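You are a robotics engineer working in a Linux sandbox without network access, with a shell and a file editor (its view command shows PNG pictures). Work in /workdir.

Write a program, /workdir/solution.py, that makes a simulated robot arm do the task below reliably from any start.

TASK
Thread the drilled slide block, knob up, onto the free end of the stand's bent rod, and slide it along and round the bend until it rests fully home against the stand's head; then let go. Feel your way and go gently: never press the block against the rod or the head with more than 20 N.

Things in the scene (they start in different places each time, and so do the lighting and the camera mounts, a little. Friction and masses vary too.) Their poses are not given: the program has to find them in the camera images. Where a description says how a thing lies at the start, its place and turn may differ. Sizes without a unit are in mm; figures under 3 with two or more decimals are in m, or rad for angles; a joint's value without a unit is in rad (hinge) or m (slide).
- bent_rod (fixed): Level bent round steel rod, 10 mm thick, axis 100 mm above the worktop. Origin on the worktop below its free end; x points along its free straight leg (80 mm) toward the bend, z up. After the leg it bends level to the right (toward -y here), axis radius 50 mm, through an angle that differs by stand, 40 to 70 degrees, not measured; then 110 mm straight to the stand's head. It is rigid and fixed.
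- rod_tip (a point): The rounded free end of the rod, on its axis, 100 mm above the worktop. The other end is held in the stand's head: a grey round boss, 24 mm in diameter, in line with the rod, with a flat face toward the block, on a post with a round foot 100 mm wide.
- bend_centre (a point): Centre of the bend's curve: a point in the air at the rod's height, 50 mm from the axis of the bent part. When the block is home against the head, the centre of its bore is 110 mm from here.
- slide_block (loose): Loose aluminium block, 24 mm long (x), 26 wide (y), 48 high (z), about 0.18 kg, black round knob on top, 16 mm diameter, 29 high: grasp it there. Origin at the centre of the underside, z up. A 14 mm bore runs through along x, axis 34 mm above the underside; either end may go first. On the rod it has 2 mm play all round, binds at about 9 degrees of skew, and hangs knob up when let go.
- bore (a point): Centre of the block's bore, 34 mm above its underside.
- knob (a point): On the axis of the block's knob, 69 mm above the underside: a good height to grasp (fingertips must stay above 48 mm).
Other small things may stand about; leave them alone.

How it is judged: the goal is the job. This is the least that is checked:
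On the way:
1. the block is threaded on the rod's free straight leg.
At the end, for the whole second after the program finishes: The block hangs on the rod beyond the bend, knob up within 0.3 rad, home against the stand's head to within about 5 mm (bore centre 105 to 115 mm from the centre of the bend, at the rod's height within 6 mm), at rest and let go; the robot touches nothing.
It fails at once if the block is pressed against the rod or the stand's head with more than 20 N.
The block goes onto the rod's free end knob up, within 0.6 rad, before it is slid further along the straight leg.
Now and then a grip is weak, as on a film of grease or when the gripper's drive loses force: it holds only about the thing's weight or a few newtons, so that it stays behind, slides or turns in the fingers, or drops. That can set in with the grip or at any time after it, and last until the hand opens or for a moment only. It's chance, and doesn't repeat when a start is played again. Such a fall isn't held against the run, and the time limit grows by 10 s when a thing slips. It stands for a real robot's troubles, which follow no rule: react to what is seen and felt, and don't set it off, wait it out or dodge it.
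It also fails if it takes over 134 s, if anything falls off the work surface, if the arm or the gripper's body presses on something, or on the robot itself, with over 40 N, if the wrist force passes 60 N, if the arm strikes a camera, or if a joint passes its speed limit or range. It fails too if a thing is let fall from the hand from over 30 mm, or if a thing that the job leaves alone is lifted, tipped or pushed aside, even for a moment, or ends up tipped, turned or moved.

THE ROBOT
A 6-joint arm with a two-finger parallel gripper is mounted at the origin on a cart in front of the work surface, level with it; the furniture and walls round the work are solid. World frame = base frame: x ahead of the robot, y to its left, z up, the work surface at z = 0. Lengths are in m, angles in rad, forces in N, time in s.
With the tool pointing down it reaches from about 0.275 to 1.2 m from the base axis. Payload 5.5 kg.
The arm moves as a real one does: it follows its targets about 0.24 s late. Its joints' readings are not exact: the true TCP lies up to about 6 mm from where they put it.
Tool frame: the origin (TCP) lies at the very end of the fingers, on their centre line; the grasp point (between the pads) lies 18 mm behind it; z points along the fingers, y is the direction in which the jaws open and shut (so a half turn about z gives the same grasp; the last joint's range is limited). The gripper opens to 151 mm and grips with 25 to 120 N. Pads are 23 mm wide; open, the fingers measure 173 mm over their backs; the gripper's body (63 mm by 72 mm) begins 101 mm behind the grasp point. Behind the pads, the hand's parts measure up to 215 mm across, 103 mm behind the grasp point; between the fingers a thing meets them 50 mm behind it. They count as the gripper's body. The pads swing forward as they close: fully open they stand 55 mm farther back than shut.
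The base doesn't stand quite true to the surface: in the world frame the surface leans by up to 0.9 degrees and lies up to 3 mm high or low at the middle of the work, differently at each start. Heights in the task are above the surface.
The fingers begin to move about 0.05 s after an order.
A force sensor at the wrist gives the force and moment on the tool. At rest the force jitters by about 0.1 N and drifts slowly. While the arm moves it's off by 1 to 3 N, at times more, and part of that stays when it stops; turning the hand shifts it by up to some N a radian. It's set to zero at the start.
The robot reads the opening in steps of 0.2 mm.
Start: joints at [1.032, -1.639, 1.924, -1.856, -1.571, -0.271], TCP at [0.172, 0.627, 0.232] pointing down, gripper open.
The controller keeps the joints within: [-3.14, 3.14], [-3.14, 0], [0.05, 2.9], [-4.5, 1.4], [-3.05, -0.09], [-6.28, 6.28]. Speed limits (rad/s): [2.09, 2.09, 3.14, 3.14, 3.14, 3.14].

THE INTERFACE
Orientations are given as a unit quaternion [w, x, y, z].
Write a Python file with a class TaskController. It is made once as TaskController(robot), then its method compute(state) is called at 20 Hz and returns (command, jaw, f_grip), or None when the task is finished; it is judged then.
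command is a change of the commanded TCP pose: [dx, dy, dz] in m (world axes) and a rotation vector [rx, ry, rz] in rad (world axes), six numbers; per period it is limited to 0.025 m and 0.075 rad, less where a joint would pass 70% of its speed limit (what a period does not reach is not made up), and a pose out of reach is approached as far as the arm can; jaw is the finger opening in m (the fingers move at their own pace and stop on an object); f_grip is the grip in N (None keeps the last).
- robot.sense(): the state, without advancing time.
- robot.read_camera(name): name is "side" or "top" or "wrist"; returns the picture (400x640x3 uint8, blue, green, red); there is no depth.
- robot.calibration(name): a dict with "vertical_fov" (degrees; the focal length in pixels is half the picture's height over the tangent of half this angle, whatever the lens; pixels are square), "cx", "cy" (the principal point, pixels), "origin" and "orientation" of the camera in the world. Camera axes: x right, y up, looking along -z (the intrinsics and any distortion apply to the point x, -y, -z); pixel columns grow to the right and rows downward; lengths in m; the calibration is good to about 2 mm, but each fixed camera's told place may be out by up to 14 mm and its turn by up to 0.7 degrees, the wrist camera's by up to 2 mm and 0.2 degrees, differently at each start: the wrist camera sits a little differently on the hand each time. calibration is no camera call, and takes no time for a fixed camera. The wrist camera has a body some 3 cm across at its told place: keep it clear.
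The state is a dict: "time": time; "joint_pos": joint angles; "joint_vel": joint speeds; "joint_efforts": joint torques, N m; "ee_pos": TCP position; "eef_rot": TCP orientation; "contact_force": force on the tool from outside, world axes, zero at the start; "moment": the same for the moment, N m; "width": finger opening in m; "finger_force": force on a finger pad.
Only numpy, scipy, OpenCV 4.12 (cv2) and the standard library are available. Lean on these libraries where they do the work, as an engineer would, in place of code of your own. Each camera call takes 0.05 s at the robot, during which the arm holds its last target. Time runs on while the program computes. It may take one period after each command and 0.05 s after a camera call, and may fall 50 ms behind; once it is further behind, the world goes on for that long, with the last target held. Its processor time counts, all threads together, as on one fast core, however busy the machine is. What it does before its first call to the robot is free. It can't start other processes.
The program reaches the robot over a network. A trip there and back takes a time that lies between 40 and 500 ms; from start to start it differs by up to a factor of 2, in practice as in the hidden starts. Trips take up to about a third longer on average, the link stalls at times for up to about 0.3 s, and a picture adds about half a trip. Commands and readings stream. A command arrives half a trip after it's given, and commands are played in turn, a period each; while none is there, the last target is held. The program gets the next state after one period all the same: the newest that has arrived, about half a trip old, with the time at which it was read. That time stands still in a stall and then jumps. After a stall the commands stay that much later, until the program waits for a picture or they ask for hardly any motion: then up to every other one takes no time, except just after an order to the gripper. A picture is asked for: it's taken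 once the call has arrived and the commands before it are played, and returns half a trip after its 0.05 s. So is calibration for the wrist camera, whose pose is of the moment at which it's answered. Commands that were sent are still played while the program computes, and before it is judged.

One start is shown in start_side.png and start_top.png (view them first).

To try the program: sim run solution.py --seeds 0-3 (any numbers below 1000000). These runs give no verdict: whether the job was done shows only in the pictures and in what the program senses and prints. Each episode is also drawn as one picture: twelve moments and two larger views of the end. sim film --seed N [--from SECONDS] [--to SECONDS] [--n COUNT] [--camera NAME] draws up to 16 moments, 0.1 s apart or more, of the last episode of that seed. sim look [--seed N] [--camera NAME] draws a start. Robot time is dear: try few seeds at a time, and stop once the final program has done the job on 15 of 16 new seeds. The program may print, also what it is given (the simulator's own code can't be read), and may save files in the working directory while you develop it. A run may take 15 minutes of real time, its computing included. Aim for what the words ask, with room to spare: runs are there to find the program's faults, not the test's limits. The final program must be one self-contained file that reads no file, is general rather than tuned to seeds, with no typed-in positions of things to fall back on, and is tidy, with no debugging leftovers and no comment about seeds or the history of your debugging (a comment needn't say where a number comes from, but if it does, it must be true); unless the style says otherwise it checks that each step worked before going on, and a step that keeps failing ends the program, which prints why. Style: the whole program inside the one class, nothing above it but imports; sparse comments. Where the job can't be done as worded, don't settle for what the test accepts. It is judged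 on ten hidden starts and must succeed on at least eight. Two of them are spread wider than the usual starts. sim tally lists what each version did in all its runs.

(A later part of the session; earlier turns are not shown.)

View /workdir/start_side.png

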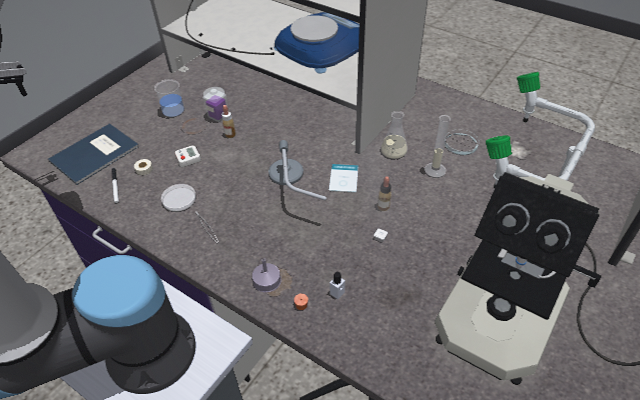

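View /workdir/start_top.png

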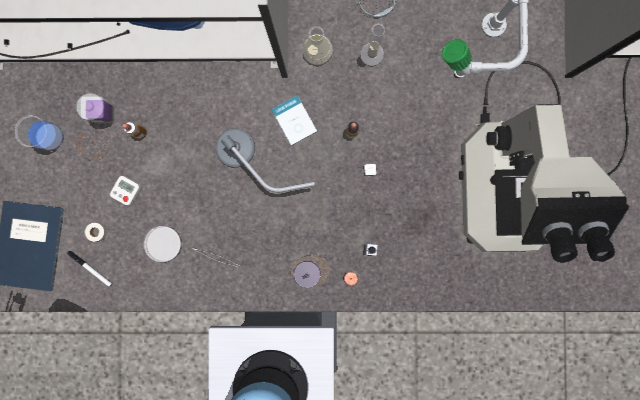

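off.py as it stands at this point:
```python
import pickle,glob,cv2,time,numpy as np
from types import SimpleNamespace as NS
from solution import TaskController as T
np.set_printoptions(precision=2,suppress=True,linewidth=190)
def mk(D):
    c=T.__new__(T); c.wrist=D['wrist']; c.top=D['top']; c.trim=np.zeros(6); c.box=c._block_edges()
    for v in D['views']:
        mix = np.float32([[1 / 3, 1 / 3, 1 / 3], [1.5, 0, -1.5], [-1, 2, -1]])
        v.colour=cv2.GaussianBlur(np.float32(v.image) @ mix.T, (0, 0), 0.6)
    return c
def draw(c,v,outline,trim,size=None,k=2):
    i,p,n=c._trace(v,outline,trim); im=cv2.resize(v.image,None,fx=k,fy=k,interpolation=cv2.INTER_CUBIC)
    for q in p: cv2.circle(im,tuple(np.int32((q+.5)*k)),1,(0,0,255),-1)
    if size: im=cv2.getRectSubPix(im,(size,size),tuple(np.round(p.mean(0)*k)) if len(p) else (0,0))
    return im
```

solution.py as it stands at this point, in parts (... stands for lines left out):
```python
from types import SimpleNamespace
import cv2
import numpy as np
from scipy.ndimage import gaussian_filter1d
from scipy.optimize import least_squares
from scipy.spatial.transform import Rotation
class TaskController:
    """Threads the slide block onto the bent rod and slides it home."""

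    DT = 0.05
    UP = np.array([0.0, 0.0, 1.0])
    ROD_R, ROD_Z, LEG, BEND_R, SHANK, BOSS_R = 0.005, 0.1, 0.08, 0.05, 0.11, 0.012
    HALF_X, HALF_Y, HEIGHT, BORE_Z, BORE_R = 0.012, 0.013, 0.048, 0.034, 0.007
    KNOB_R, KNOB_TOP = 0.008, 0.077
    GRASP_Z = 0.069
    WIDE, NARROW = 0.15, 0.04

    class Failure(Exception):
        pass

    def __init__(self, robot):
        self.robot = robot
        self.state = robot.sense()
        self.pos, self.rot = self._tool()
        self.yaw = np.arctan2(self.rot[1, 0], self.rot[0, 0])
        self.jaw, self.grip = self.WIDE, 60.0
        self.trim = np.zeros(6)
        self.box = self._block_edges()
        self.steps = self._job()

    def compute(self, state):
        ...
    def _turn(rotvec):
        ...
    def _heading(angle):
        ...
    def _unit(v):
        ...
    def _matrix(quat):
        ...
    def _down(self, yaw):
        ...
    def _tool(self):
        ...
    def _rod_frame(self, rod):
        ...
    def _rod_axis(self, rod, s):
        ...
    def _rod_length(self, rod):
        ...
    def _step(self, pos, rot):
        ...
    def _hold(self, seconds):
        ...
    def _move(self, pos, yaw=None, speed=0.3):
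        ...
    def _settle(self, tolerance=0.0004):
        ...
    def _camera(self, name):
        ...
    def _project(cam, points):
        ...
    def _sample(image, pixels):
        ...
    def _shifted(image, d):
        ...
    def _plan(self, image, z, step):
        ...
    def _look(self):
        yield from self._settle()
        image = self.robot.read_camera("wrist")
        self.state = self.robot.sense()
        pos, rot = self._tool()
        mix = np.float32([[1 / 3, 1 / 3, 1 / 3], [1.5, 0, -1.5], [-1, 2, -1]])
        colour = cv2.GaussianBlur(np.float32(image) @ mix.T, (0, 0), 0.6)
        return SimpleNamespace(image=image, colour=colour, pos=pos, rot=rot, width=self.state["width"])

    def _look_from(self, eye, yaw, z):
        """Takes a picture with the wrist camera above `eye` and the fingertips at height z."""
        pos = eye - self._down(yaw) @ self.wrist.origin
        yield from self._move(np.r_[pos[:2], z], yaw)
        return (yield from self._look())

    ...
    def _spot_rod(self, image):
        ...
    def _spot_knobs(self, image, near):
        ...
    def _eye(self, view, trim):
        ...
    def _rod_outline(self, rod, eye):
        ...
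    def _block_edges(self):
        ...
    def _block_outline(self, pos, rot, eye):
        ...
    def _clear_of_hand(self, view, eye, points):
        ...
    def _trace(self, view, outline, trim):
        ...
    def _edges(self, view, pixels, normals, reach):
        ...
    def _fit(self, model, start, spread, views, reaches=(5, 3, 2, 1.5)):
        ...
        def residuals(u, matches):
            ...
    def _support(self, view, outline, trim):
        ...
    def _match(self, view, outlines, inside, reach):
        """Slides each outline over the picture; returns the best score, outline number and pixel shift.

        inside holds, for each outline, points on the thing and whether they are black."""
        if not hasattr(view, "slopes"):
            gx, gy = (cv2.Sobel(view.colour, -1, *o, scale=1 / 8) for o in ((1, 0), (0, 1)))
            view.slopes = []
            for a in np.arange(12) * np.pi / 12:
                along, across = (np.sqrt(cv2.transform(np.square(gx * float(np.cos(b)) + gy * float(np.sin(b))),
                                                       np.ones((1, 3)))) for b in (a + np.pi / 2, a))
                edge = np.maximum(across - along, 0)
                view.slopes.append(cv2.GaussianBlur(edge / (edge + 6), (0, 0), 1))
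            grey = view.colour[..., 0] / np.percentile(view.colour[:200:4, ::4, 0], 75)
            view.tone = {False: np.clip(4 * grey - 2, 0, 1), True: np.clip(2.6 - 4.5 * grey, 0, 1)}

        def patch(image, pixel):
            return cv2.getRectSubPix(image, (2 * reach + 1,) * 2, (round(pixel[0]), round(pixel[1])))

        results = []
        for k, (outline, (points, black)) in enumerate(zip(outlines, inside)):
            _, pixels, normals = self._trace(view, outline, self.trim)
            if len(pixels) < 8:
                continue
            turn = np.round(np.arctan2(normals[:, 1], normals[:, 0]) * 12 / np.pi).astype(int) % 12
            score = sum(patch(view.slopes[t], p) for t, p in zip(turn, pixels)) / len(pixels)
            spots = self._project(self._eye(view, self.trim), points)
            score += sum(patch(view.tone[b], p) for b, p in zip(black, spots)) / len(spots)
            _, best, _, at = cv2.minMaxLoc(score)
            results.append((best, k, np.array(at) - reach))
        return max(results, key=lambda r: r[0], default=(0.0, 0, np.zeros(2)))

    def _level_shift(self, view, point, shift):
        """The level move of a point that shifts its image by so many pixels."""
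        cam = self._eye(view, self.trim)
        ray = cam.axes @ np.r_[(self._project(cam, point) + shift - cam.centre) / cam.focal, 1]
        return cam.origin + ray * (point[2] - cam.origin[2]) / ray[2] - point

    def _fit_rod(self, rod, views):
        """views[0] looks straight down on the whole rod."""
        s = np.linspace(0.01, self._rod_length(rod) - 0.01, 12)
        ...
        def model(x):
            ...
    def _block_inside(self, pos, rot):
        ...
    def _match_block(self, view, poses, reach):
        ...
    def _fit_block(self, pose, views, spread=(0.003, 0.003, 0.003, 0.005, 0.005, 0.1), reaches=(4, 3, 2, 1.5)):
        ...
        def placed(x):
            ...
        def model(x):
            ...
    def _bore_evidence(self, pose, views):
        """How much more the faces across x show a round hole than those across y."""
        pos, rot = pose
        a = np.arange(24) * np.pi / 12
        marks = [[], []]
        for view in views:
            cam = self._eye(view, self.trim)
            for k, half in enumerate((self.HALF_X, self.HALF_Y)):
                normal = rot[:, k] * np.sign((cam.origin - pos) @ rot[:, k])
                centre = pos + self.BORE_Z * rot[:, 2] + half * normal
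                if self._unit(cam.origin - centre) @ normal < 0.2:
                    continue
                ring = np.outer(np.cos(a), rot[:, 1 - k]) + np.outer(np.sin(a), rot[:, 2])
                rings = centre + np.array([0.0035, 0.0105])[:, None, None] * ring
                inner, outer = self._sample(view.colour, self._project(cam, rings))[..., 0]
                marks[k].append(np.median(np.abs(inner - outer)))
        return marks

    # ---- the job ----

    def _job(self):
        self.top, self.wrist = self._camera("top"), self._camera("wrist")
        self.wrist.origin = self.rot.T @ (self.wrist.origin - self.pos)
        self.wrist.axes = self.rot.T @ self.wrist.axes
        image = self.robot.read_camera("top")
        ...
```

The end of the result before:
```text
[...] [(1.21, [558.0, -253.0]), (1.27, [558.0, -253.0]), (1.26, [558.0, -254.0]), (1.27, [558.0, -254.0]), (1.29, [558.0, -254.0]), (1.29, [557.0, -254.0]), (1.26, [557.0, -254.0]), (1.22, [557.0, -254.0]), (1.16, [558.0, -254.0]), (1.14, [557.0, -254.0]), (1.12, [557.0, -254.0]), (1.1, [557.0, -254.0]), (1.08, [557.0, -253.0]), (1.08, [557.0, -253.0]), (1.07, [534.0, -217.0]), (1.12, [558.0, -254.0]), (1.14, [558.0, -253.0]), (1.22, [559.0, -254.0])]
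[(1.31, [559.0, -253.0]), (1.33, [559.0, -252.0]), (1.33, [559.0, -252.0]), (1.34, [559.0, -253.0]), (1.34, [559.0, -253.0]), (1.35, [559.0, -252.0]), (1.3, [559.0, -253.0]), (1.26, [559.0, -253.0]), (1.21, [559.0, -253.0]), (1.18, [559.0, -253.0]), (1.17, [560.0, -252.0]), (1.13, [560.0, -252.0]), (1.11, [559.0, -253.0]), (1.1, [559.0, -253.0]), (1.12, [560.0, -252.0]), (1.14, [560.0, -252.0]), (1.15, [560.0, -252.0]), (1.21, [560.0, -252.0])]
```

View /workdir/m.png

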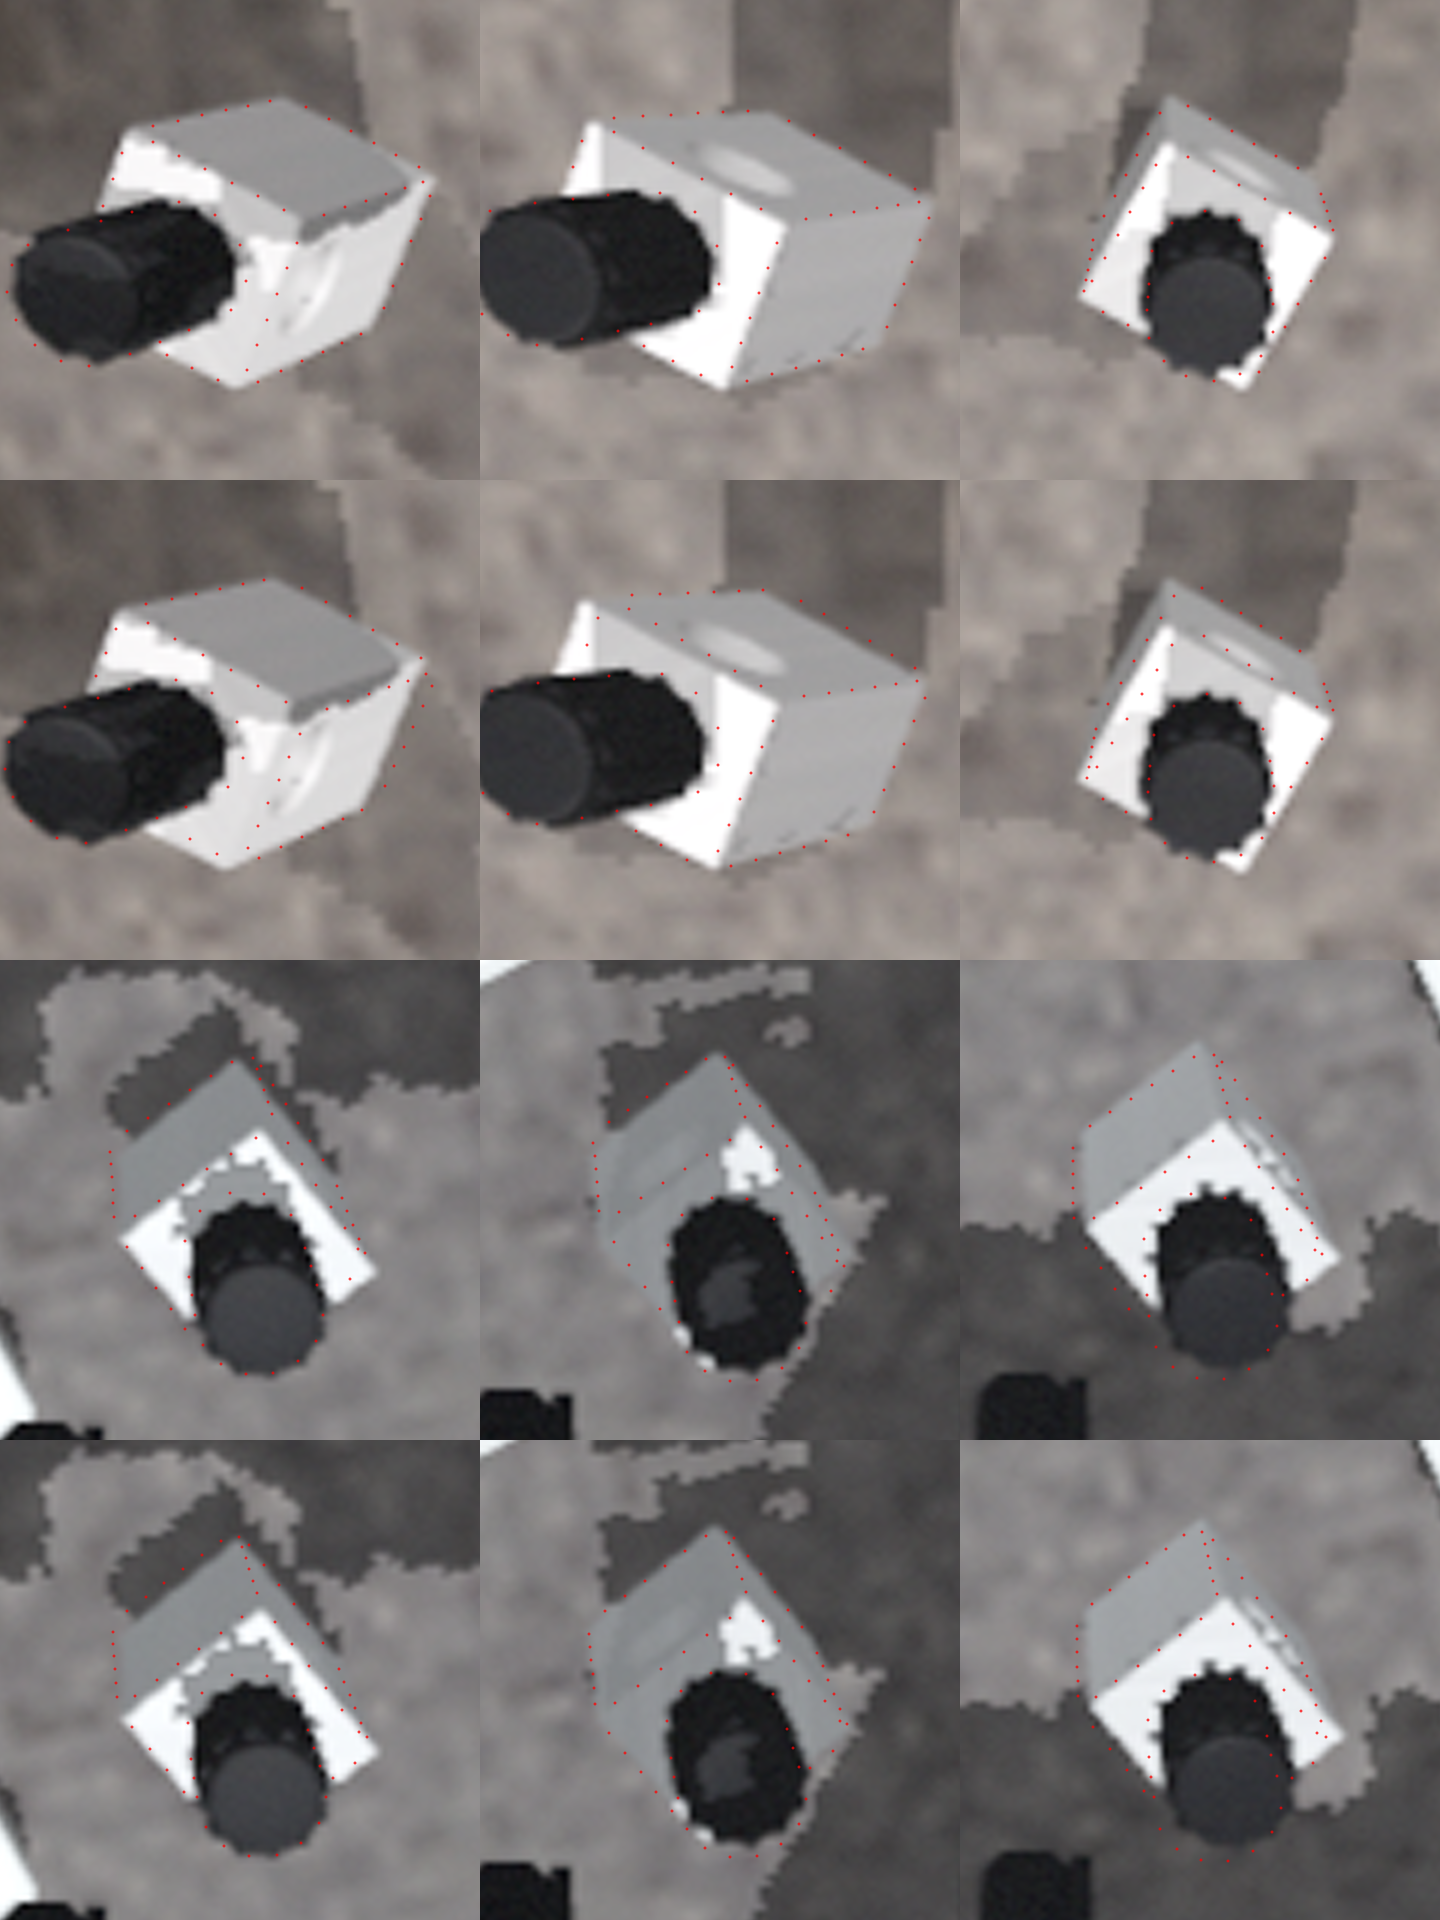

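```bash
cd /workdir; python3 - <<'E'
s=open('solution.py').read()
s=s.replace('''            view.tone = {False: np.clip(4 * grey - 2, 0, 1), True: np.clip(2.6 - 4.5 * grey, 0, 1)}
''','''            cam = self._eye(view, self.trim)
            pixels = np.mgrid[2:400:4, 2:640:4][::-1].reshape(2, -1).T
            rays = np.c_[(pixels - cam.centre) / cam.focal, np.ones(len(pixels))] @ cam.axes.T
            clear = self._clear_of_hand(view, cam.origin, cam.origin + rays).reshape(100, 160)
            clear = cv2.resize(np.float32(clear), (640, 400))
            view.tone = {False: np.clip(4 * grey - 2, 0, 1), True: clear * np.clip(2.6 - 4.5 * grey, 0, 1)}
''')
s=s.replace('''                marks[k].append(np.median(np.abs(inner - outer)))
        return marks
''','''                marks[k].append(np.log(np.median(np.abs(inner - outer)) + 1))
        return np.mean(marks[0] or [1.3]) - np.mean(marks[1] or [1.3])
''')
s=s.replace('''        pos = eye - self._down(yaw) @ self.wrist.origin
        yield from self._move(np.r_[pos[:2], z], yaw)
''','''        pos = (eye - self._down(yaw) @ self.wrist.origin)[:2]
        pos *= max(1.0, self.MIN_REACH / np.linalg.norm(pos))
        yield from self._move(np.r_[pos, z], yaw)
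''')
s=s.replace('''        self.state = self.robot.sense()
        pos, rot = self._tool()
        mix''','''        self.state = self.robot.sense()
        pos, rot = self._tool()
        if self.held is None:
            self.idle_forces.append((rot, self.state["contact_force"]))
        mix''')
s=s.replace("        self.trim = np.zeros(6)\n","        self.trim = np.zeros(6)\n        self.held = None\n        self.idle_forces = [(self.rot, np.zeros(3))]\n")
s=s.replace("    GRASP_Z = 0.069\n","    GRASP_Z, PAD_DEPTH, MIN_REACH, SAFE_Z = 0.069, 0.018, 0.33, 0.17\n")
s=s[:s.index("    # ---- the job ----")]+'''    # ---- finding things ----

    def _survey_rod(self, rod):
        middle = self._rod_axis(rod, np.linspace(0, self._rod_length(rod), 9))[0].mean(0)
        chord = rod[3] - rod[4] / 2
        ahead, left = self._heading(chord), self._heading(chord + np.pi / 2)
        behind = yield from self._look_from(middle - 0.07 * ahead + 0.03 * left, chord - np.pi, 0.19)
        above = yield from self._look_from(middle - 0.05 * left, chord - np.pi / 2, 0.19)
        beside = yield from self._look_from(middle + 0.19 * left + 0.05 * ahead, chord, 0.19)
        x, support = self._fit_rod(rod, [above, behind, beside])
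        self.log("rod", x * 1000, support)
        if support.min() < 0.25:
            raise self.Failure("the wrist pictures do not show the rod where the top picture does")
        self.rod, self.trim = x[:7], x[7:]
        self.middle = self._rod_axis(self.rod, np.linspace(0, self._rod_length(self.rod), 9))[0].mean(0)

    def _survey_block(self, spot):
        inward = np.arctan2(*(self.middle - spot)[1::-1])
        u, v = self._heading(inward), self._heading(inward + np.pi / 2)
        self.jaw = self.NARROW
        first = yield from self._look_from(spot + 0.21 * u + 0.03 * self._heading(inward - np.pi / 2), inward - np.pi / 2, self.SAFE_Z)
        score, pose = self._match_block(first, [(spot, self._turn([0, 0, a])) for a in np.arange(12) * np.pi / 12], 45)
        self.log("match", score, (pose[0] - spot) * 1000)
        if score < 1.0:
            return None
        second = yield from self._look_from(pose[0] + 0.08 * u + 0.16 * v, inward, self.SAFE_Z)
        views = [first, second]
        fits = []
        for k in (0, 1):
            guess, _ = self._fit_block((pose[0], pose[1] @ self._turn([0, 0, k * np.pi / 2])), views[:1],
                                       (0.003, 0.003, 1e-4, 1e-4, 1e-4, 0.2), (3, 2))
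            guess, support = self._fit_block(guess, views, reaches=(5, 3, 2, 1.5))
            fits.append((support.mean() + 0.04 * self._bore_evidence(guess, views), guess))
            self.log("block", guess[0] * 1000, support, self._bore_evidence(guess, views))
        return max(fits, key=lambda f: f[0])[1], views

    def log(self, *a):
        pass

    # ---- handling the block ----

    def _nearest_yaw(self, yaw, to, period=2 * np.pi):
        return to + (yaw - to + period / 2) % period - period / 2

    def _pick(self, pose, views):
        inward = np.arctan2(*(self.middle - pose[0])[1::-1])
        yaw = self._nearest_yaw(np.arctan2(pose[1][1, 0], pose[1][0, 0]), inward, np.pi)
        yield from self._move(pose[0] + self.UP * (self.KNOB_TOP + 0.06), yaw)
        yield from self._move(pose[0] + self.UP * (self.KNOB_TOP + 0.015), yaw)
        views = views + [(yield from self._look())]
        pose, support = self._fit_block(pose, views, reaches=(3, 2, 1.5))
        self.log("block", pose[0] * 1000, support, self._bore_evidence(pose, views))
        yaw = self._nearest_yaw(np.arctan2(pose[1][1, 0], pose[1][0, 0]), yaw, np.pi)
        yield from self._move(pose[0] + self.UP * (self.GRASP_Z - self.PAD_DEPTH + 0.002), yaw, 0.05)
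        yield from self._settle()
        self.jaw = 0.0
        yield from self._hold(1.2)
        self.held = (pose[0] - self.pos) @ self.rot, self.rot.T @ pose[1]
        self.held = yield from self._see_held()

    def _see_held(self):
        view = yield from self._look()
        pose = view.pos + view.rot @ self.held[0], view.rot @ self.held[1]
        pose, support = self._fit_block(pose, [view], (0.002, 0.002, 0.0003, 0.002, 0.01, 0.05), (3, 2, 1.5))
        held = (pose[0] - view.pos) @ view.rot, view.rot.T @ pose[1]
        self.log("held", held[0] * 1000, Rotation.from_matrix(held[1]).as_euler("xyz", degrees=True), support,
                 self.state["width"], self.state["finger_force"])
        return held

    def _hand_for(self, s, offset):
        """Hand position and yaw that put the bore on the rod at arc length s, moved by offset (left, up)."""
        ends, _ = self._rod_axis(self.rod, s + np.array([-self.HALF_X, 0, self.HALF_X]))
        along = ends[2] - ends[0]
        heading = np.arctan2(along[1], along[0])
        bore = np.array([0.25, 0.5, 0.25]) @ ends + offset[0] * self._heading(heading + np.pi / 2) + offset[1] * self.UP
        pos, rot = self.held
        yaw = self._nearest_yaw(heading + np.pi + np.arctan(rot[1, 0] / rot[0, 0]), self.yaw)
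        return bore - self._down(yaw) @ (pos + self.BORE_Z * rot[:, 2]), yaw

    def _tare(self):
        """The sensor's offset is part fixed and part turning with the hand."""
        rots, forces = zip(*self.idle_forces)
        rows = np.vstack([np.c_[r[:2, :2], np.eye(2)] for r in rots])
        self.turning = np.r_[np.linalg.lstsq(rows, np.array(forces)[:, :2].ravel(), rcond=None)[0][:2], 0]
        self.zero, readings = np.zeros(3), []
        for command in self._hold(0.3):
            yield command
            readings.append(self._force())
        self.zero = np.mean(readings, 0)

    def _force(self):
        return self.state["contact_force"] - self._tool()[1] @ self.turning - self.zero

    # ---- the job ----

    def _job(self):
        self.top, self.wrist = self._camera("top"), self._camera("wrist")
        self.wrist.origin = self.rot.T @ (self.wrist.origin - self.pos)
        self.wrist.axes = self.rot.T @ self.wrist.axes
        image = self.robot.read_camera("top")
        rough = self._spot_rod(image)
        spots = self._spot_knobs(image, rough[:3])
        yield from self._survey_rod(rough)
        shift = self.middle - self._rod_axis(rough, np.linspace(0, self._rod_length(rough), 9))[0].mean(0)
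        pose, views = yield from self._survey_block(spots[0] + shift)
        yield from self._pick(pose, views)
        yield from self._move(self.pos + self.UP * 0.115, speed=0.15)
        pos, yaw = self._hand_for(-0.03, np.zeros(2))
        yield from self._move(np.r_[pos[:2], self.pos[2]], yaw, 0.15)
        yield from self._move(pos, yaw, 0.15)
        self.held = yield from self._see_held()
        yield from self._tare()
        yield from self._experiment()
'''
open('solution.py','w').write(s)
E
cat > dev_tail.py <<'E'

import pickle, time as _t
np.set_printoptions(precision=2,suppress=True,linewidth=190)
_Base=TaskController
class TaskController(_Base):
    def __init__(self,r):
        self.L=[]; self.V=[]; self.tag=''; _Base.__init__(self,r)
    def log(self,*a): print('%.1f'%self.state['time'],*[round(float(x),4) if isinstance(x,(float,np.floating)) else x for x in a])
    def _look(self):
        v=yield from _Base._look(self); self.V.append(SimpleNamespace(image=v.image,pos=v.pos,rot=v.rot,width=v.width,held=self.held,t=self.state['time'])); return v
    def compute(self,state):
        try: o=_Base.compute(self,state)
        except Exception:
            import traceback; print(traceback.format_exc()); o=None
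        self.L.append(dict(state,cmd=self.pos,yaw=self.yaw,tag=self.tag,F=self._force() if hasattr(self,'zero') else np.zeros(3),s=getattr(self,'s',np.nan),off=np.array(getattr(self,'offset',[0,0]))))
        if o is None:
            n=f'/workdir/d/r_{int(_t.time()*10)%10**7}.pkl'; print(n)
            pickle.dump(dict(views=self.V,L=self.L,wrist=self.wrist,top=self.top,rod=getattr(self,'rod',None),trim=self.trim),open(n,'wb'))
        return o
E
cat > dev_exp.py <<'E'
    def at(self,s,off):
        self.s,self.offset=s,off
        p,self.yaw=self._hand_for(s,off); return self._step(p,self._down(self.yaw))
    def adv(self,s0,s1,off,v):
        for s in np.arange(s0,s1,v*.05):
            yield self.at(s,off)
            if np.linalg.norm(self._force())>3:
                self.log('contact',s*1000,self._force()); yield from self._hold(1.5); self.log('then',self._force(),(self.state['ee_pos']-self.pos)*1000); return False
        return True
    def probe(self,s,off):
        c=np.zeros(2)
        for ax in (0,1):
            hit=[]
            for sg in (1,-1):
                d=np.eye(2)[ax]*sg; self.tag=f'probe{ax}{sg}'; x=.0005
                p0=self._hand_for(s,off)[0]; u=self._unit(self._hand_for(s,off+d*.001)[0]-p0)
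                for _ in range(8): yield self.at(s,off+d*x)
                while np.linalg.norm(self._force())<2 and x<.006:
                    x+=.00006; yield self.at(s,off+d*x)
                m=(self.state['ee_pos']-p0)@u; hit.append(m*sg); yield from self._hold(.9)
                self.log('probe',s*1000,ax,sg,'hit',m*1000,'cmd',x*1000,'meas',(self.state['ee_pos']-p0)@u*1000,self._force())
                for _ in range(14): yield self.at(s,off)
            c[ax]=np.mean(hit)
        self.tag=''; self.log('centre',(off+c)*1000); return off+c
    def _experiment(self):
        off=np.zeros(2); yield from self._move(*self._hand_for(-.015,off),.03)
        if not (yield from self.adv(-.015,-.004,off,.003)): return
        if not (yield from self.adv(-.004,.02,off,.008)): return
        off=yield from self.probe(.02,off); yield from self._see_held()
        end=self._rod_length(self.rod)-.012
        if not (yield from self.adv(.02,end-.02,off,.012)): return
        off=yield from self.probe(end-.02,off)
        yield from self.adv(end-.02,end-.004,off,.012); self.log('end',end*1000); self.tag='head'
        yield from self.adv(end-.004,end+.005,off,.0015); yield from self._see_held()
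        self.jaw=.04; yield from self._hold(1.5); yield from self._look(); yield from self._move(self.pos+[0,0,.05]); yield from self._look()
E
cat solution.py dev_tail.py dev_exp.py > dev.py; sim run dev.py --seeds 0,1
```

```text
seed 0: ran (109.54 s, 1.77 s of it while the program computed)
  peaks (forces smoothed over 0.04 s; joint_speed as a share of its limit): {'wrist_N': 14.71, 'joint_speed': 0.52}
  printed:
    14.8 rod [ 533.92  -68.87  100.98 1281.17  808.27    5.71    2.25    0.38   -0.7     0.06    0.98    0.95    0.96] [0.53 0.53 0.47]
    18.0 match 1.4045 [3.51 1.13 0.  ]
    21.6 block [ 558.06 -251.88   -1.49] [0.53 0.57] 1.7655
    21.6 block [ 558.21 -250.92   -1.68] [0.38 0.39] -2.4943
    25.0 block [ 557.94 -251.87   -1.49] [0.54 0.55 0.44] 1.6295
    31.2 held [-0.11 -0.51 52.98] [-179.57   -0.32   -0.68] [0.41] 0.0115 60.6164
    37.2 held [-0.02 -0.1  52.98] [-179.59   -0.25   -0.17] [0.33] 0.0113 60.7393
    48.6 probe 20.0 0 1 hit 2.6407 cmd 3.32 meas 2.9944 [ 6.51 -1.8  -4.56]
    52.4 probe 20.0 0 -1 hit 1.6269 cmd 2.72 meas 2.006 [-5.94  1.55  4.44]
    56.7 probe 20.0 1 1 hit 2.2517 cmd 3.26 meas 2.5001 [  4.65  -2.12 -11.51]
    60.4 probe 20.0 1 -1 hit 1.8946 cmd 2.54 meas 2.1213 [-6.34  2.15 13.6 ]
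    61.1 centre [0.51 0.18]
    62.4 held [ 0.02 -0.03 52.96] [-179.6    -0.01   -0.03] [0.36] 0.0113 62.9026
    80.5 probe 198.4134 0 1 hit 1.8574 cmd 2.78 meas 2.2211 [ 4.09 -6.45 -4.39]
    85.2 probe 198.4134 0 -1 hit 2.6147 cmd 3.68 meas 2.93 [-2.7   5.23  2.52]
    90.5 probe 198.4134 1 1 hit 3.4341 cmd 4.52 meas 3.6759 [  3.99  -0.82 -10.62]
    93.3 probe 198.4134 1 -1 hit 0.7398 cmd 1.46 meas 0.9746 [-5.67  0.87 12.45]
    94.0 centre [0.13 1.53]
    95.3 end 218.4134
    99.1 contact 219.9634 [-2.27 -1.07  1.95]
    100.6 then [-8.49 -3.55  6.79] [-0.76 -0.28 -0.29]
    103.8 held [ 1.16 -0.12 53.01] [-179.61   -0.1    -1.15] [0.38] 0.0113 63.8597
    /workdir/d/r_2191671.pkl
seed 1: ran (103.92 s, 1.34 s of it while the program computed)
  peaks (forces smoothed over 0.04 s; joint_speed as a share of its limit): {'wrist_N': 14.34, 'joint_speed': 0.5}
  printed:
    13.2 rod [ 428.6    24.83   96.94 1883.55 1043.09   10.3     2.96    0.41    0.02   -0.19    0.2     1.25   -0.03] [0.43 0.41 0.66]
    16.5 match 1.297 [ 1.23 -2.27  0.  ]
    20.0 block [ 501.72 -287.24   -4.19] [0.47 0.51] 2.4556
    20.0 block [ 501.59 -287.54   -4.24] [0.31 0.32] -2.0973
    22.8 block [ 501.4  -287.39   -3.91] [0.47 0.5  0.49] 2.488
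    26.6 held [ 0.03 -0.61 53.  ] [-179.59   -0.27   -0.19] [0.47] 0.0115 61.0946
    32.7 held [ 0.06 -0.29 52.99] [-179.61   -0.22   -0.06] [0.5] 0.0115 60.6277
    43.8 probe 20.0 0 1 hit 2.2281 cmd 2.96 meas 2.5839 [ 6.67  1.82 -4.18]
    47.8 probe 20.0 0 -1 hit 2.0171 cmd 2.96 meas 2.378 [-6.07 -2.15  3.73]
    52.7 probe 20.0 1 1 hit 3.0515 cmd 3.98 meas 3.268 [  5.11  -1.02 -11.81]
    55.8 probe 20.0 1 -1 hit 1.1007 cmd 1.76 meas 1.3367 [-6.49  1.34 13.12]
    56.5 centre [0.11 0.98]
    57.2 held [ 0.09 -0.24 52.98] [-179.62   -0.2    -0.26] [0.49] 0.0113 62.8465
    76.0 probe 210.1546 0 1 hit 1.7482 cmd 2.48 meas 2.0883 [ 4.86 -3.9  -3.94]
    80.5 probe 210.1546 0 -1 hit 2.5985 cmd 3.56 meas 2.95 [-4.51  4.    3.27]
    84.9 probe 210.1546 1 1 hit 2.3898 cmd 3.32 meas 2.5936 [  4.93   0.47 -11.66]
    88.4 probe 210.1546 1 -1 hit 1.6416 cmd 2.3 meas 1.8903 [-4.79  0.22 10.85]
    89.1 centre [-0.32  1.35]
    90.5 end 230.1546
    93.8 contact 231.1046 [-1.81 -2.    1.87]
    95.3 then [-5.6  -5.82  5.74] [-0.46 -0.46 -0.22]
    98.4 held [ 1.12 -0.29 53.01] [-179.62    0.16    0.34] [0.4] 0.0113 63.64
    /workdir/d/r_2191529.pkl
seed 0 drawn, picture: /workdir/pics/film_7_0.png
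seed 1 drawn, picture: /workdir/pics/film_7_1.png
2 run
```

View /workdir/pics/film_7_0.png

```bash
cd /workdir; cat > t3.py <<'E'
from off import *
import sys
R=[]
for f in sys.argv[1:]:
    D=pickle.load(open(f,'rb')); c=mk(D); c.trim=D['trim']
    R.append(np.hstack([cv2.resize(v.image[150:270,305:395],None,fx=3,fy=3,interpolation=cv2.INTER_CUBIC) for v in D['views'][5:12]]))
cv2.imwrite('m.png',np.vstack(R))
for l in D['L']:
    if l['tag']=='head' and l['time']<96 or 25<l['time']<26 or 23.8<l['time']<25: print('%.2f'%l['time'],round(l['s']*1000,2),(l['ee_pos']-l['cmd'])*1000,l['F'],l['moment'],l['width'],round(l['finger_force'],1))
E
python3 t3.py d/r_2191671.pkl d/r_2191529.pkl | awk 'NR%3==0'
```

View /workdir/m.png

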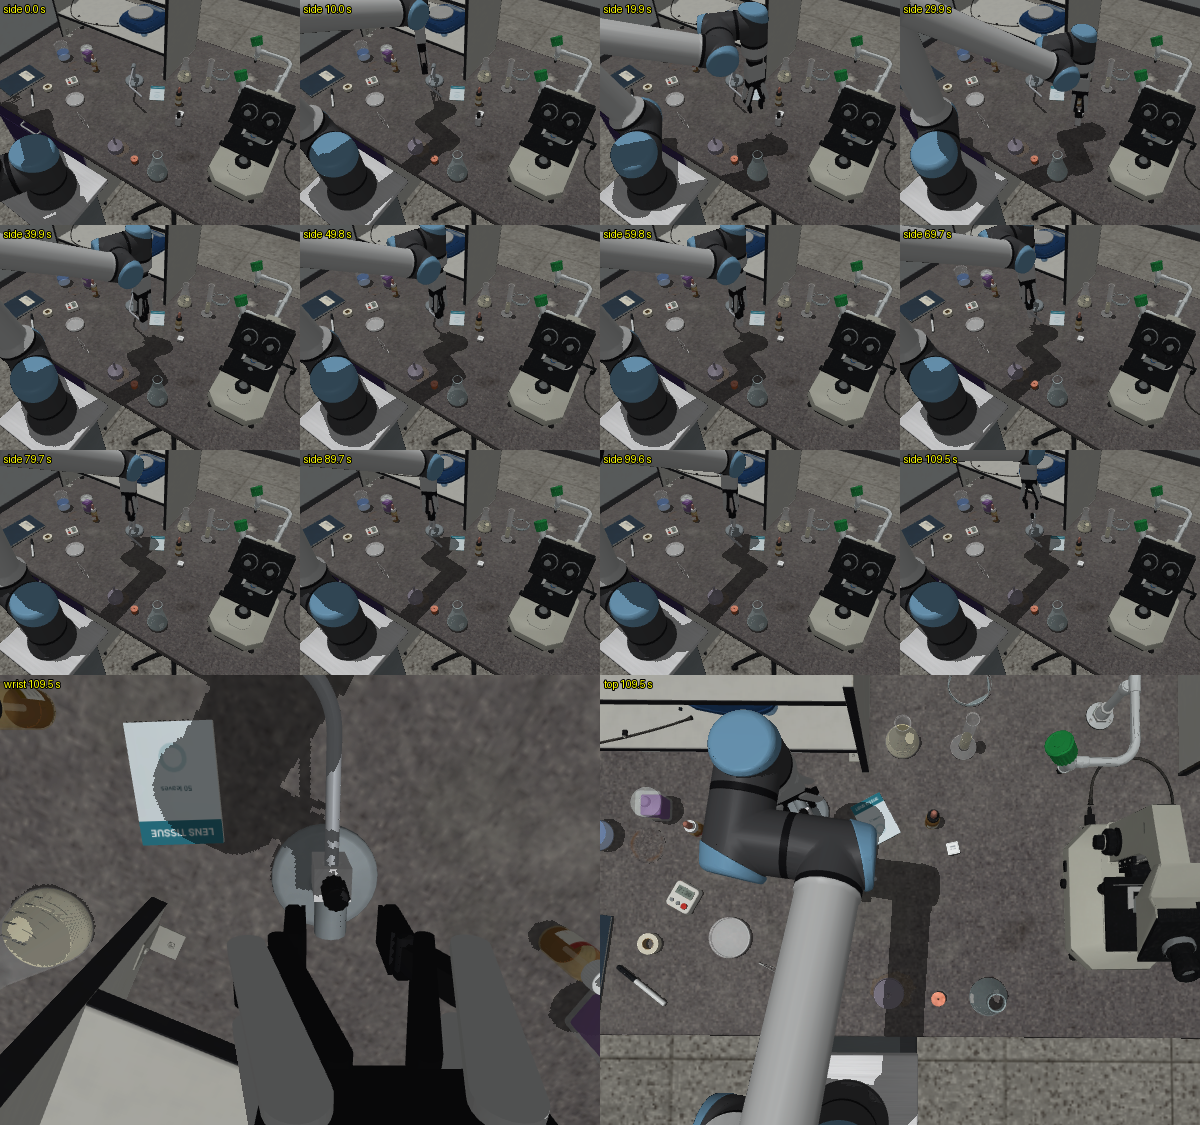

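```text
23.93 nan [ 0.25  0.02 25.02] [0. 0. 0.] [0.03 0.03 0.01] 0.040068 0.0
24.07 nan [ 0.2   0.02 19.3 ] [0. 0. 0.] [ 0.03  0.02 -0.01] 0.040068 0.0
24.23 nan [ 0.13  0.03 12.59] [0. 0. 0.] [ 0.04  0.02 -0.01] 0.040068 0.0
24.38 nan [0.05 0.02 6.73] [0. 0. 0.] [0.03 0.02 0.01] 0.040068 0.0
24.52 nan [-0.01  0.06  2.91] [0. 0. 0.] [0.02 0.01 0.  ] 0.040068 0.0
24.68 nan [-0.01  0.01  0.93] [0. 0. 0.] [0.05 0.01 0.  ] 0.040068 0.0
24.82 nan [-0.01 -0.    0.35] [0. 0. 0.] [0.03 0.   0.01] 0.040068 0.0
24.98 nan [-0.   -0.01  0.11] [0. 0. 0.] [ 0.03  0.01 -0.01] 0.040068 0.0
25.12 nan [-0.   -0.01  0.04] [0. 0. 0.] [0.03 0.01 0.  ] 0.040068 0.0
25.27 nan [ 0.    0.   -0.01] [0. 0. 0.] [ 0.03 -0.   -0.  ] 0.036288 0.0
25.43 nan [ 0.24 -0.24  0.29] [0. 0. 0.] [ 1.05  0.99 -0.02] 0.012096 54.5
25.57 nan [ 0.29 -0.34  0.52] [0. 0. 0.] [ 0.99  1.09 -0.02] 0.011718000000000001 60.4
25.73 nan [ 0.29 -0.34  0.53] [0. 0. 0.] [ 0.97  1.09 -0.02] 0.011718000000000001 60.4
25.88 nan [ 0.14 -0.13  0.19] [0. 0. 0.] [-0.03 -0.19 -0.01] 0.014931000000000002 12.3
90.45 226.15 [-5.1  -5.56 -0.03] [-0.17 -0.03  0.1 ] [ 0.03  0.04 -0.07] 0.011340000000000001 62.8
90.59 226.38 [-4.1  -4.48 -0.06] [-0.03  0.03  0.1 ] [ 0.03  0.04 -0.08] 0.011340000000000001 62.8
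90.74 226.6 [-3.06 -3.31 -0.06] [-0.03  0.13  0.19] [ 0.03  0.04 -0.06] 0.011340000000000001 62.9
90.89 226.83 [-2.04 -2.13 -0.1 ] [ 0.18 -0.3  -0.25] [ 0.03  0.03 -0.07] 0.011340000000000001 62.8
91.04 227.05 [-1.28 -1.29 -0.1 ] [-0.05  0.27 -0.2 ] [ 0.03  0.03 -0.05] 0.011340000000000001 62.8
91.19 227.28 [-0.97 -0.93 -0.11] [ 0.02 -0.02  0.1 ] [ 0.02  0.02 -0.06] 0.011340000000000001 62.8
91.34 227.5 [-0.85 -0.8  -0.11] [-0.15 -0.18  0.11] [ 0.02  0.03 -0.06] 0.011340000000000001 62.9
91.49 227.73 [-0.78 -0.75 -0.1 ] [0.05 0.07 0.05] [ 0.02  0.04 -0.06] 0.011340000000000001 62.9
91.63 227.95 [-0.8  -0.76 -0.12] [ 0.19 -0.07 -0.06] [ 0.03  0.03 -0.08] 0.011340000000000001 62.9
91.79 228.18 [-0.78 -0.74 -0.11] [ 0.09 -0.09  0.09] [ 0.03  0.04 -0.08] 0.011340000000000001 62.9
91.93 228.4 [-0.79 -0.74 -0.11] [0.07 0.05 0.11] [ 0.03  0.03 -0.08] 0.011340000000000001 62.9
92.08 228.63 [-0.78 -0.75 -0.1 ] [ 0.1  -0.04 -0.13] [ 0.04  0.04 -0.08] 0.011340000000000001 62.9
92.24 228.85 [-0.8  -0.74 -0.12] [0.03 0.02 0.04] [ 0.01  0.03 -0.07] 0.011340000000000001 62.9
92.39 229.08 [-0.79 -0.72 -0.12] [ 0.   -0.07  0.02] [ 0.02  0.03 -0.08] 0.011340000000000001 62.9
92.53 229.3 [-0.78 -0.74 -0.1 ] [-0.09 -0.13  0.05] [ 0.01  0.03 -0.08] 0.011340000000000001 62.9
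92.69 229.53 [-0.77 -0.74 -0.11] [ 0.03 -0.19 -0.08] [ 0.03  0.03 -0.07] 0.011340000000000001 62.9
92.84 229.75 [-0.77 -0.74 -0.11] [0.05 0.04 0.03] [ 0.03  0.03 -0.07] 0.011340000000000001 62.9
92.99 229.98 [-0.8  -0.75 -0.11] [ 0.03  0.02 -0.06] [ 0.01  0.04 -0.08] 0.011340000000000001 62.9
93.13 230.2 [-0.79 -0.74 -0.13] [ 0.17 -0.14 -0.01] [ 0.01  0.04 -0.08] 0.011340000000000001 62.9
93.29 230.43 [-0.77 -0.73 -0.11] [ 0.02 -0.24  0.04] [ 0.01  0.04 -0.06] 0.011340000000000001 62.9
93.44 230.65 [-0.79 -0.75 -0.12] [-0.19 -0.37  0.18] [-0.08  0.12 -0.06] 0.011340000000000001 62.9
93.59 230.88 [-0.81 -0.8  -0.12] [-0.77 -1.1   0.84] [-0.34  0.4  -0.06] 0.011340000000000001 63.0
93.75 231.1 [-0.87 -0.84 -0.14] [-1.52 -1.62  1.68] [-0.64  0.73 -0.07] 0.011340000000000001 63.1
93.89 231.1 [-0.78 -0.73 -0.17] [-2.3  -2.3   2.31] [-0.93  1.01 -0.07] 0.011340000000000001 63.2
94.04 231.1 [-0.65 -0.62 -0.16] [-3.07 -3.4   3.28] [-1.29  1.33 -0.06] 0.011340000000000001 63.3
94.19 231.1 [-0.56 -0.54 -0.19] [-3.89 -4.37  3.88] [-1.68  1.7  -0.05] 0.011340000000000001 63.4
94.34 231.1 [-0.51 -0.49 -0.22] [-4.85 -5.19  4.89] [-2.01  2.09 -0.05] 0.011340000000000001 63.5
94.48 231.1 [-0.45 -0.44 -0.18] [-5.43 -5.55  5.31] [-2.17  2.27 -0.07] 0.011340000000000001 63.6
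94.64 231.1 [-0.45 -0.44 -0.2 ] [-5.6  -5.67  5.56] [-2.23  2.34 -0.06] 0.011340000000000001 63.6
94.79 231.1 [-0.48 -0.43 -0.23] [-5.54 -5.82  5.62] [-2.24  2.36 -0.05] 0.011340000000000001 63.6
94.94 231.1 [-0.45 -0.44 -0.21] [-5.6  -5.89  5.62] [-2.23  2.37 -0.04] 0.011340000000000001 63.6
95.09 231.1 [-0.47 -0.45 -0.23] [-5.55 -5.72  5.62] [-2.25  2.37 -0.05] 0.011340000000000001 63.6
95.24 231.1 [-0.46 -0.44 -0.2 ] [-5.74 -5.82  5.55] [-2.26  2.39 -0.04] 0.011340000000000001 63.6
95.39 231.1 [-0.46 -0.44 -0.21] [-5.7  -5.76  5.65] [-2.26  2.38 -0.06] 0.011340000000000001 63.6
95.54 231.1 [-0.47 -0.44 -0.23] [-5.65 -5.83  5.72] [-2.26  2.37 -0.03] 0.011340000000000001 63.6
95.69 231.1 [-0.44 -0.45 -0.2 ] [-5.61 -5.81  5.6 ] [-2.24  2.38 -0.05] 0.011340000000000001 63.6
95.84 231.1 [-0.47 -0.44 -0.23] [-5.64 -5.85  5.56] [-2.25  2.38 -0.05] 0.011340000000000001 63.6
95.99 231.1 [-0.45 -0.44 -0.21] [-5.61 -5.83  5.66] [-2.24  2.35 -0.05] 0.011340000000000001 63.6
```

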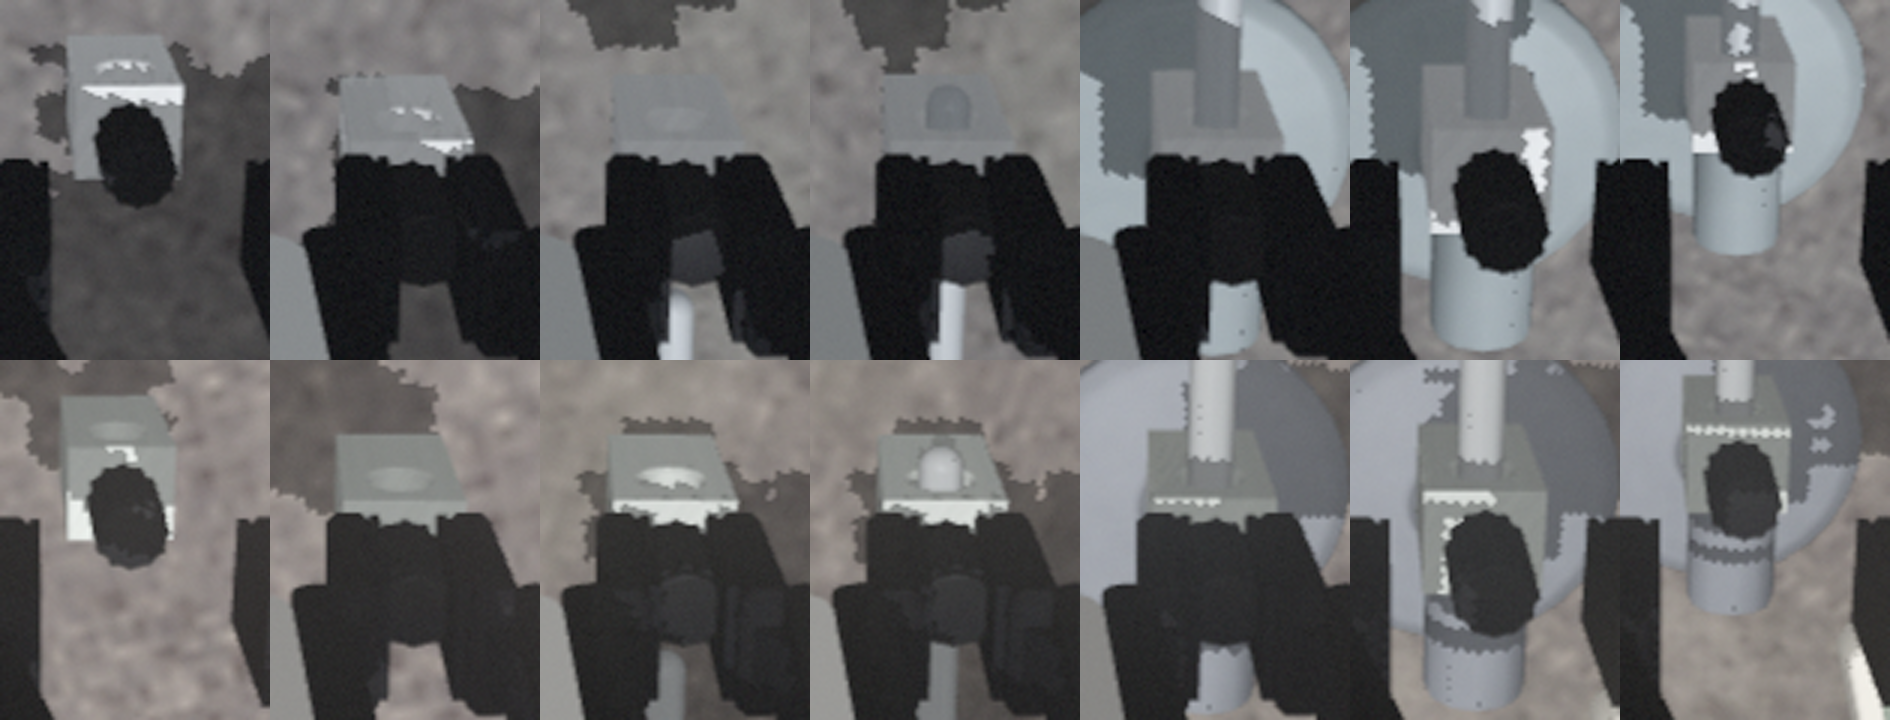

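```bash
cd /workdir; python3 - <<'E'
from off import *
for f in ('d/r_2191671.pkl','d/r_2191529.pkl'):
    L=pickle.load(open(f,'rb'))['L']; i=next(k for k,l in enumerate(L) if l['finger_force']>0)
    for l in L[i-1:i+32]: print('%.2f'%l['time'],'%.1f %.1f'%(l['width']*1000,l['finger_force']),l['contact_force'],(l['ee_pos']-l['cmd'])*1000)
    t=np.array([l['time'] for l in L]); d=np.diff(t); print((d==0).mean(),np.percentile(d,[5,50,95,99]))
    print([round(l['finger_force']) for l in L[i::20]])
    for l in [l for l in L if .03<l['s']<.19 and not l['tag']][::12]: print(round(l['s']*1000),l['F'])
E
```

```text
27.56 19.1 0.0 [ 2.32 -1.64 -0.07] [-0.01  0.03  0.01]
27.61 12.1 53.6 [-0.74  0.51 19.45] [ 0.25 -0.23  0.31]
27.66 11.5 60.7 [-0.95  0.97 11.58] [ 0.36 -0.3   0.57]
27.70 11.5 60.6 [-0.72  0.48 10.8 ] [ 0.33 -0.28  0.57]
27.75 11.5 60.6 [-0.71  0.47 10.7 ] [ 0.33 -0.27  0.57]
27.81 11.5 60.6 [-0.58  0.53 10.75] [ 0.33 -0.26  0.57]
27.84 11.5 60.6 [-0.66  0.46 10.65] [ 0.34 -0.26  0.58]
27.91 11.5 60.6 [-0.64  0.44 10.71] [ 0.34 -0.27  0.59]
27.96 11.5 60.6 [-0.69  0.45 10.57] [ 0.35 -0.27  0.59]
28.01 11.5 60.6 [-0.66  0.34 10.65] [ 0.32 -0.27  0.56]
28.06 11.5 60.6 [-0.54  0.49 10.73] [ 0.33 -0.3   0.59]
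28.11 11.5 60.6 [-0.67  0.47 10.6 ] [ 0.32 -0.26  0.57]
28.14 11.5 60.6 [-0.66  0.51 10.62] [ 0.36 -0.29  0.6 ]
28.21 11.5 60.6 [-0.59  0.58 10.66] [ 0.34 -0.27  0.58]
28.25 11.5 60.6 [-0.63  0.44 10.6 ] [ 0.33 -0.26  0.57]
28.29 11.5 60.6 [-0.65  0.57 10.79] [ 0.33 -0.28  0.57]
28.36 11.5 60.6 [-0.6   0.55 10.73] [ 0.35 -0.26  0.58]
28.39 11.5 60.6 [-0.72  0.51 10.67] [ 0.34 -0.26  0.59]
28.42 11.5 60.6 [-0.76  0.57 10.76] [ 0.32 -0.28  0.57]
28.42 11.5 60.6 [-0.76  0.57 10.76] [ 0.32 -0.28  0.57]
28.42 11.5 60.6 [-0.76  0.57 10.76] [ 0.32 -0.28  0.57]
28.42 11.5 60.6 [-0.76  0.57 10.76] [ 0.32 -0.28  0.57]
28.42 11.5 60.6 [-0.76  0.57 10.76] [ 0.32 -0.28  0.57]
28.70 11.5 60.6 [-0.64  0.44 10.65] [ 0.34 -0.28  0.57]
28.75 11.5 60.6 [-0.73  0.45 10.6 ] [ 0.34 -0.28  0.58]
28.79 11.5 60.6 [-0.62  0.51 10.66] [ 0.34 -0.27  0.57]
28.86 11.5 60.6 [-0.58  0.58 10.74] [ 0.34 -0.28  0.6 ]
28.91 11.5 60.6 [-0.68  0.52 10.71] [ 0.34 -0.28  0.59]
28.96 11.5 60.6 [-0.63  0.52 10.62] [ 0.32 -0.26  0.56]
28.99 11.5 60.6 [-0.62  0.44 10.74] [ 0.35 -0.25  0.56]
29.05 11.5 60.6 [-0.76  0.56 10.68] [ 0.35 -0.26  0.59]
29.10 11.5 60.6 [-0.74  0.48 10.68] [ 0.33 -0.27  0.58]
29.15 11.5 60.6 [-0.61  0.46 10.65] [ 0.33 -0.26  0.58]
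0.01381074168797954 [0.03 0.05 0.07 0.15]
[54, 61, 61, 61, 61, 61, 61, 61, 61, 61, 61, 61, 61, 61, 61, 61, 61, 61, 61, 61, 61, 62, 62, 62, 62, 62, 62, 61, 61, 63, 63, 64, 64, 63, 63, 63, 63, 63, 63, 63, 63, 63, 63, 63, 63, 63, 63, 63, 63, 63, 63, 62, 63, 63, 63, 63, 63, 63, 63, 63, 63, 61, 63, 64, 65, 63, 63, 63, 63, 63, 64, 64, 64, 64, 0, 0, 0]
30 [ 0.21 -0.21 -0.09]
37 [ 0.22 -0.06 -0.38]
45 [ 0.04 -0.13 -0.02]
52 [ 0.03 -0.06  0.07]
59 [ 0.13 -0.16  0.43]
66 [-0.1  -0.49  0.15]
73 [ 0.08  0.03 -0.33]
81 [ 0.08 -0.31  0.14]
88 [-0.04 -0.01 -0.41]
95 [ 0.19 -0.25  0.2 ]
102 [-0.59  0.53 -0.14]
109 [ 0.14 -0.17 -0.22]
117 [ 0.01  0.85 -0.13]
124 [ 0.23  0.11 -0.42]
131 [-0.07  0.06  0.02]
138 [-0.02  0.15  0.24]
145 [ 0.03 -0.01  0.17]
153 [ 0.04 -0.57 -0.04]
160 [0.08 0.   0.15]
167 [ 0.14 -0.06  0.25]
174 [-0.28  0.21  0.07]
181 [0.08 0.32 0.29]
189 [ 0.05  0.24 -0.2 ]
25.37 20.4 0.0 [0.1  0.04 0.14] [-0.02 -0.   -0.  ]
25.43 12.1 54.5 [-1.59  2.33 18.56] [ 0.24 -0.24  0.29]
25.48 11.7 60.5 [-2.12  2.6  11.08] [ 0.31 -0.35  0.5 ]
25.52 11.7 60.4 [-2.02  2.32 10.45] [ 0.31 -0.35  0.53]
25.57 11.7 60.4 [-2.03  2.28 10.4 ] [ 0.29 -0.34  0.52]
25.62 11.7 60.4 [-1.98  2.26 10.34] [ 0.3  -0.34  0.54]
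25.68 11.7 60.4 [-2.    2.27 10.33] [ 0.3  -0.33  0.54]
25.73 11.7 60.4 [-1.98  2.31 10.39] [ 0.29 -0.34  0.53]
25.77 11.5 60.9 [-0.64  1.17  5.79] [ 0.28 -0.33  0.49]
25.82 12.3 51.1 [-1.21  0.01  1.59] [ 0.29 -0.33  0.45]
25.88 14.9 12.3 [0.69 0.13 0.81] [ 0.14 -0.13  0.19]
25.91 15.1 11.3 [ 0.69 -0.05  1.08] [ 0.13 -0.13  0.17]
25.98 15.1 10.6 [0.6  0.05 1.07] [ 0.13 -0.11  0.14]
26.02 15.1 10.5 [ 0.58 -0.02  1.08] [ 0.12 -0.13 -0.49]
26.63 11.5 61.1 [0.37 0.51 7.2 ] [ 0.49 -0.43 -1.88]
26.71 11.5 61.1 [0.34 0.41 7.22] [ 0.47 -0.45 -4.79]
26.76 11.5 61.1 [0.43 0.47 7.17] [ 0.47 -0.45 -8.66]
26.80 11.5 61.1 [0.37 0.4  7.26] [  0.48  -0.43 -13.37]
26.85 11.5 61.1 [0.45 0.51 7.26] [  0.47  -0.44 -18.84]
26.91 11.5 61.1 [0.47 0.41 7.2 ] [  0.48  -0.46 -24.89]
26.95 11.5 61.1 [0.47 0.5  7.21] [  0.47  -0.46 -31.49]
27.00 11.5 61.1 [0.59 0.34 7.03] [  0.48  -0.44 -38.46]
27.06 11.5 60.7 [0.63 0.36 4.51] [  0.4   -0.41 -45.69]
27.09 11.5 60.5 [ 0.88 -0.22  0.86] [  0.34  -0.29 -53.03]
27.16 11.5 60.6 [ 0.26  0.16 -1.95] [ -0.06   0.06 -59.94]
27.19 11.5 60.6 [ 0.01  0.25 -2.15] [ -0.15   0.13 -66.62]
27.24 11.5 60.6 [-0.01  0.43 -1.42] [ -0.17   0.17 -72.08]
27.30 11.5 60.6 [ 0.02 -0.09 -1.67] [ -0.18   0.16 -76.13]
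27.35 11.5 60.6 [-0.16 -0.2  -1.96] [ -0.18   0.17 -79.49]
27.40 11.5 60.6 [ 0.06  0.37 -1.66] [ -0.15   0.13 -81.61]
27.45 11.5 60.6 [ 0.06  0.54 -2.78] [ -0.1   0.1 -82.4]
27.50 11.5 60.6 [-0.07 -0.45 -1.01] [ -0.07   0.05 -81.86]
27.56 11.5 60.6 [ 0.85 -0.38 -1.54] [  0.01  -0.   -78.93]
0.0005344735435595938 [0.03 0.05 0.07 0.08]
[54, 61, 61, 61, 61, 61, 61, 61, 61, 61, 61, 61, 61, 61, 61, 61, 61, 61, 61, 61, 61, 62, 62, 62, 62, 62, 61, 63, 63, 65, 63, 63, 63, 63, 63, 63, 63, 63, 63, 63, 63, 63, 63, 63, 63, 63, 63, 63, 63, 62, 63, 63, 63, 63, 63, 63, 63, 62, 61, 63, 63, 64, 63, 63, 63, 63, 63, 63, 64, 64, 64, 64, 0, 0]
30 [-0.26  0.06  0.18]
37 [ 0.2  -0.48  0.31]
45 [ 0.04  0.29 -0.03]
52 [-0.33  0.03 -0.04]
59 [-0.17 -0.56 -0.24]
66 [-0.2  -0.15 -0.06]
73 [-0.2  -0.38 -0.17]
81 [-0.2  -0.1   0.03]
88 [ 0.24  0.02 -0.45]
95 [-0.49 -0.28 -0.51]
102 [-0.3   0.06  0.13]
109 [ 0.77 -0.39 -0.17]
117 [-0.13  0.13 -0.26]
124 [-0.6   0.15  0.24]
131 [ 0.47 -0.13  0.39]
138 [-0.48 -0.45  0.1 ]
145 [-0.75  0.05 -0.28]
153 [ 0.23 -0.2   0.26]
160 [-0.3  -0.39  0.29]
167 [-0.23 -0.57 -0.03]
174 [ 0.17 -0.04  0.07]
181 [-0.1  -0.33  0.25]
189 [-0.24 -0.56 -0.41]
```

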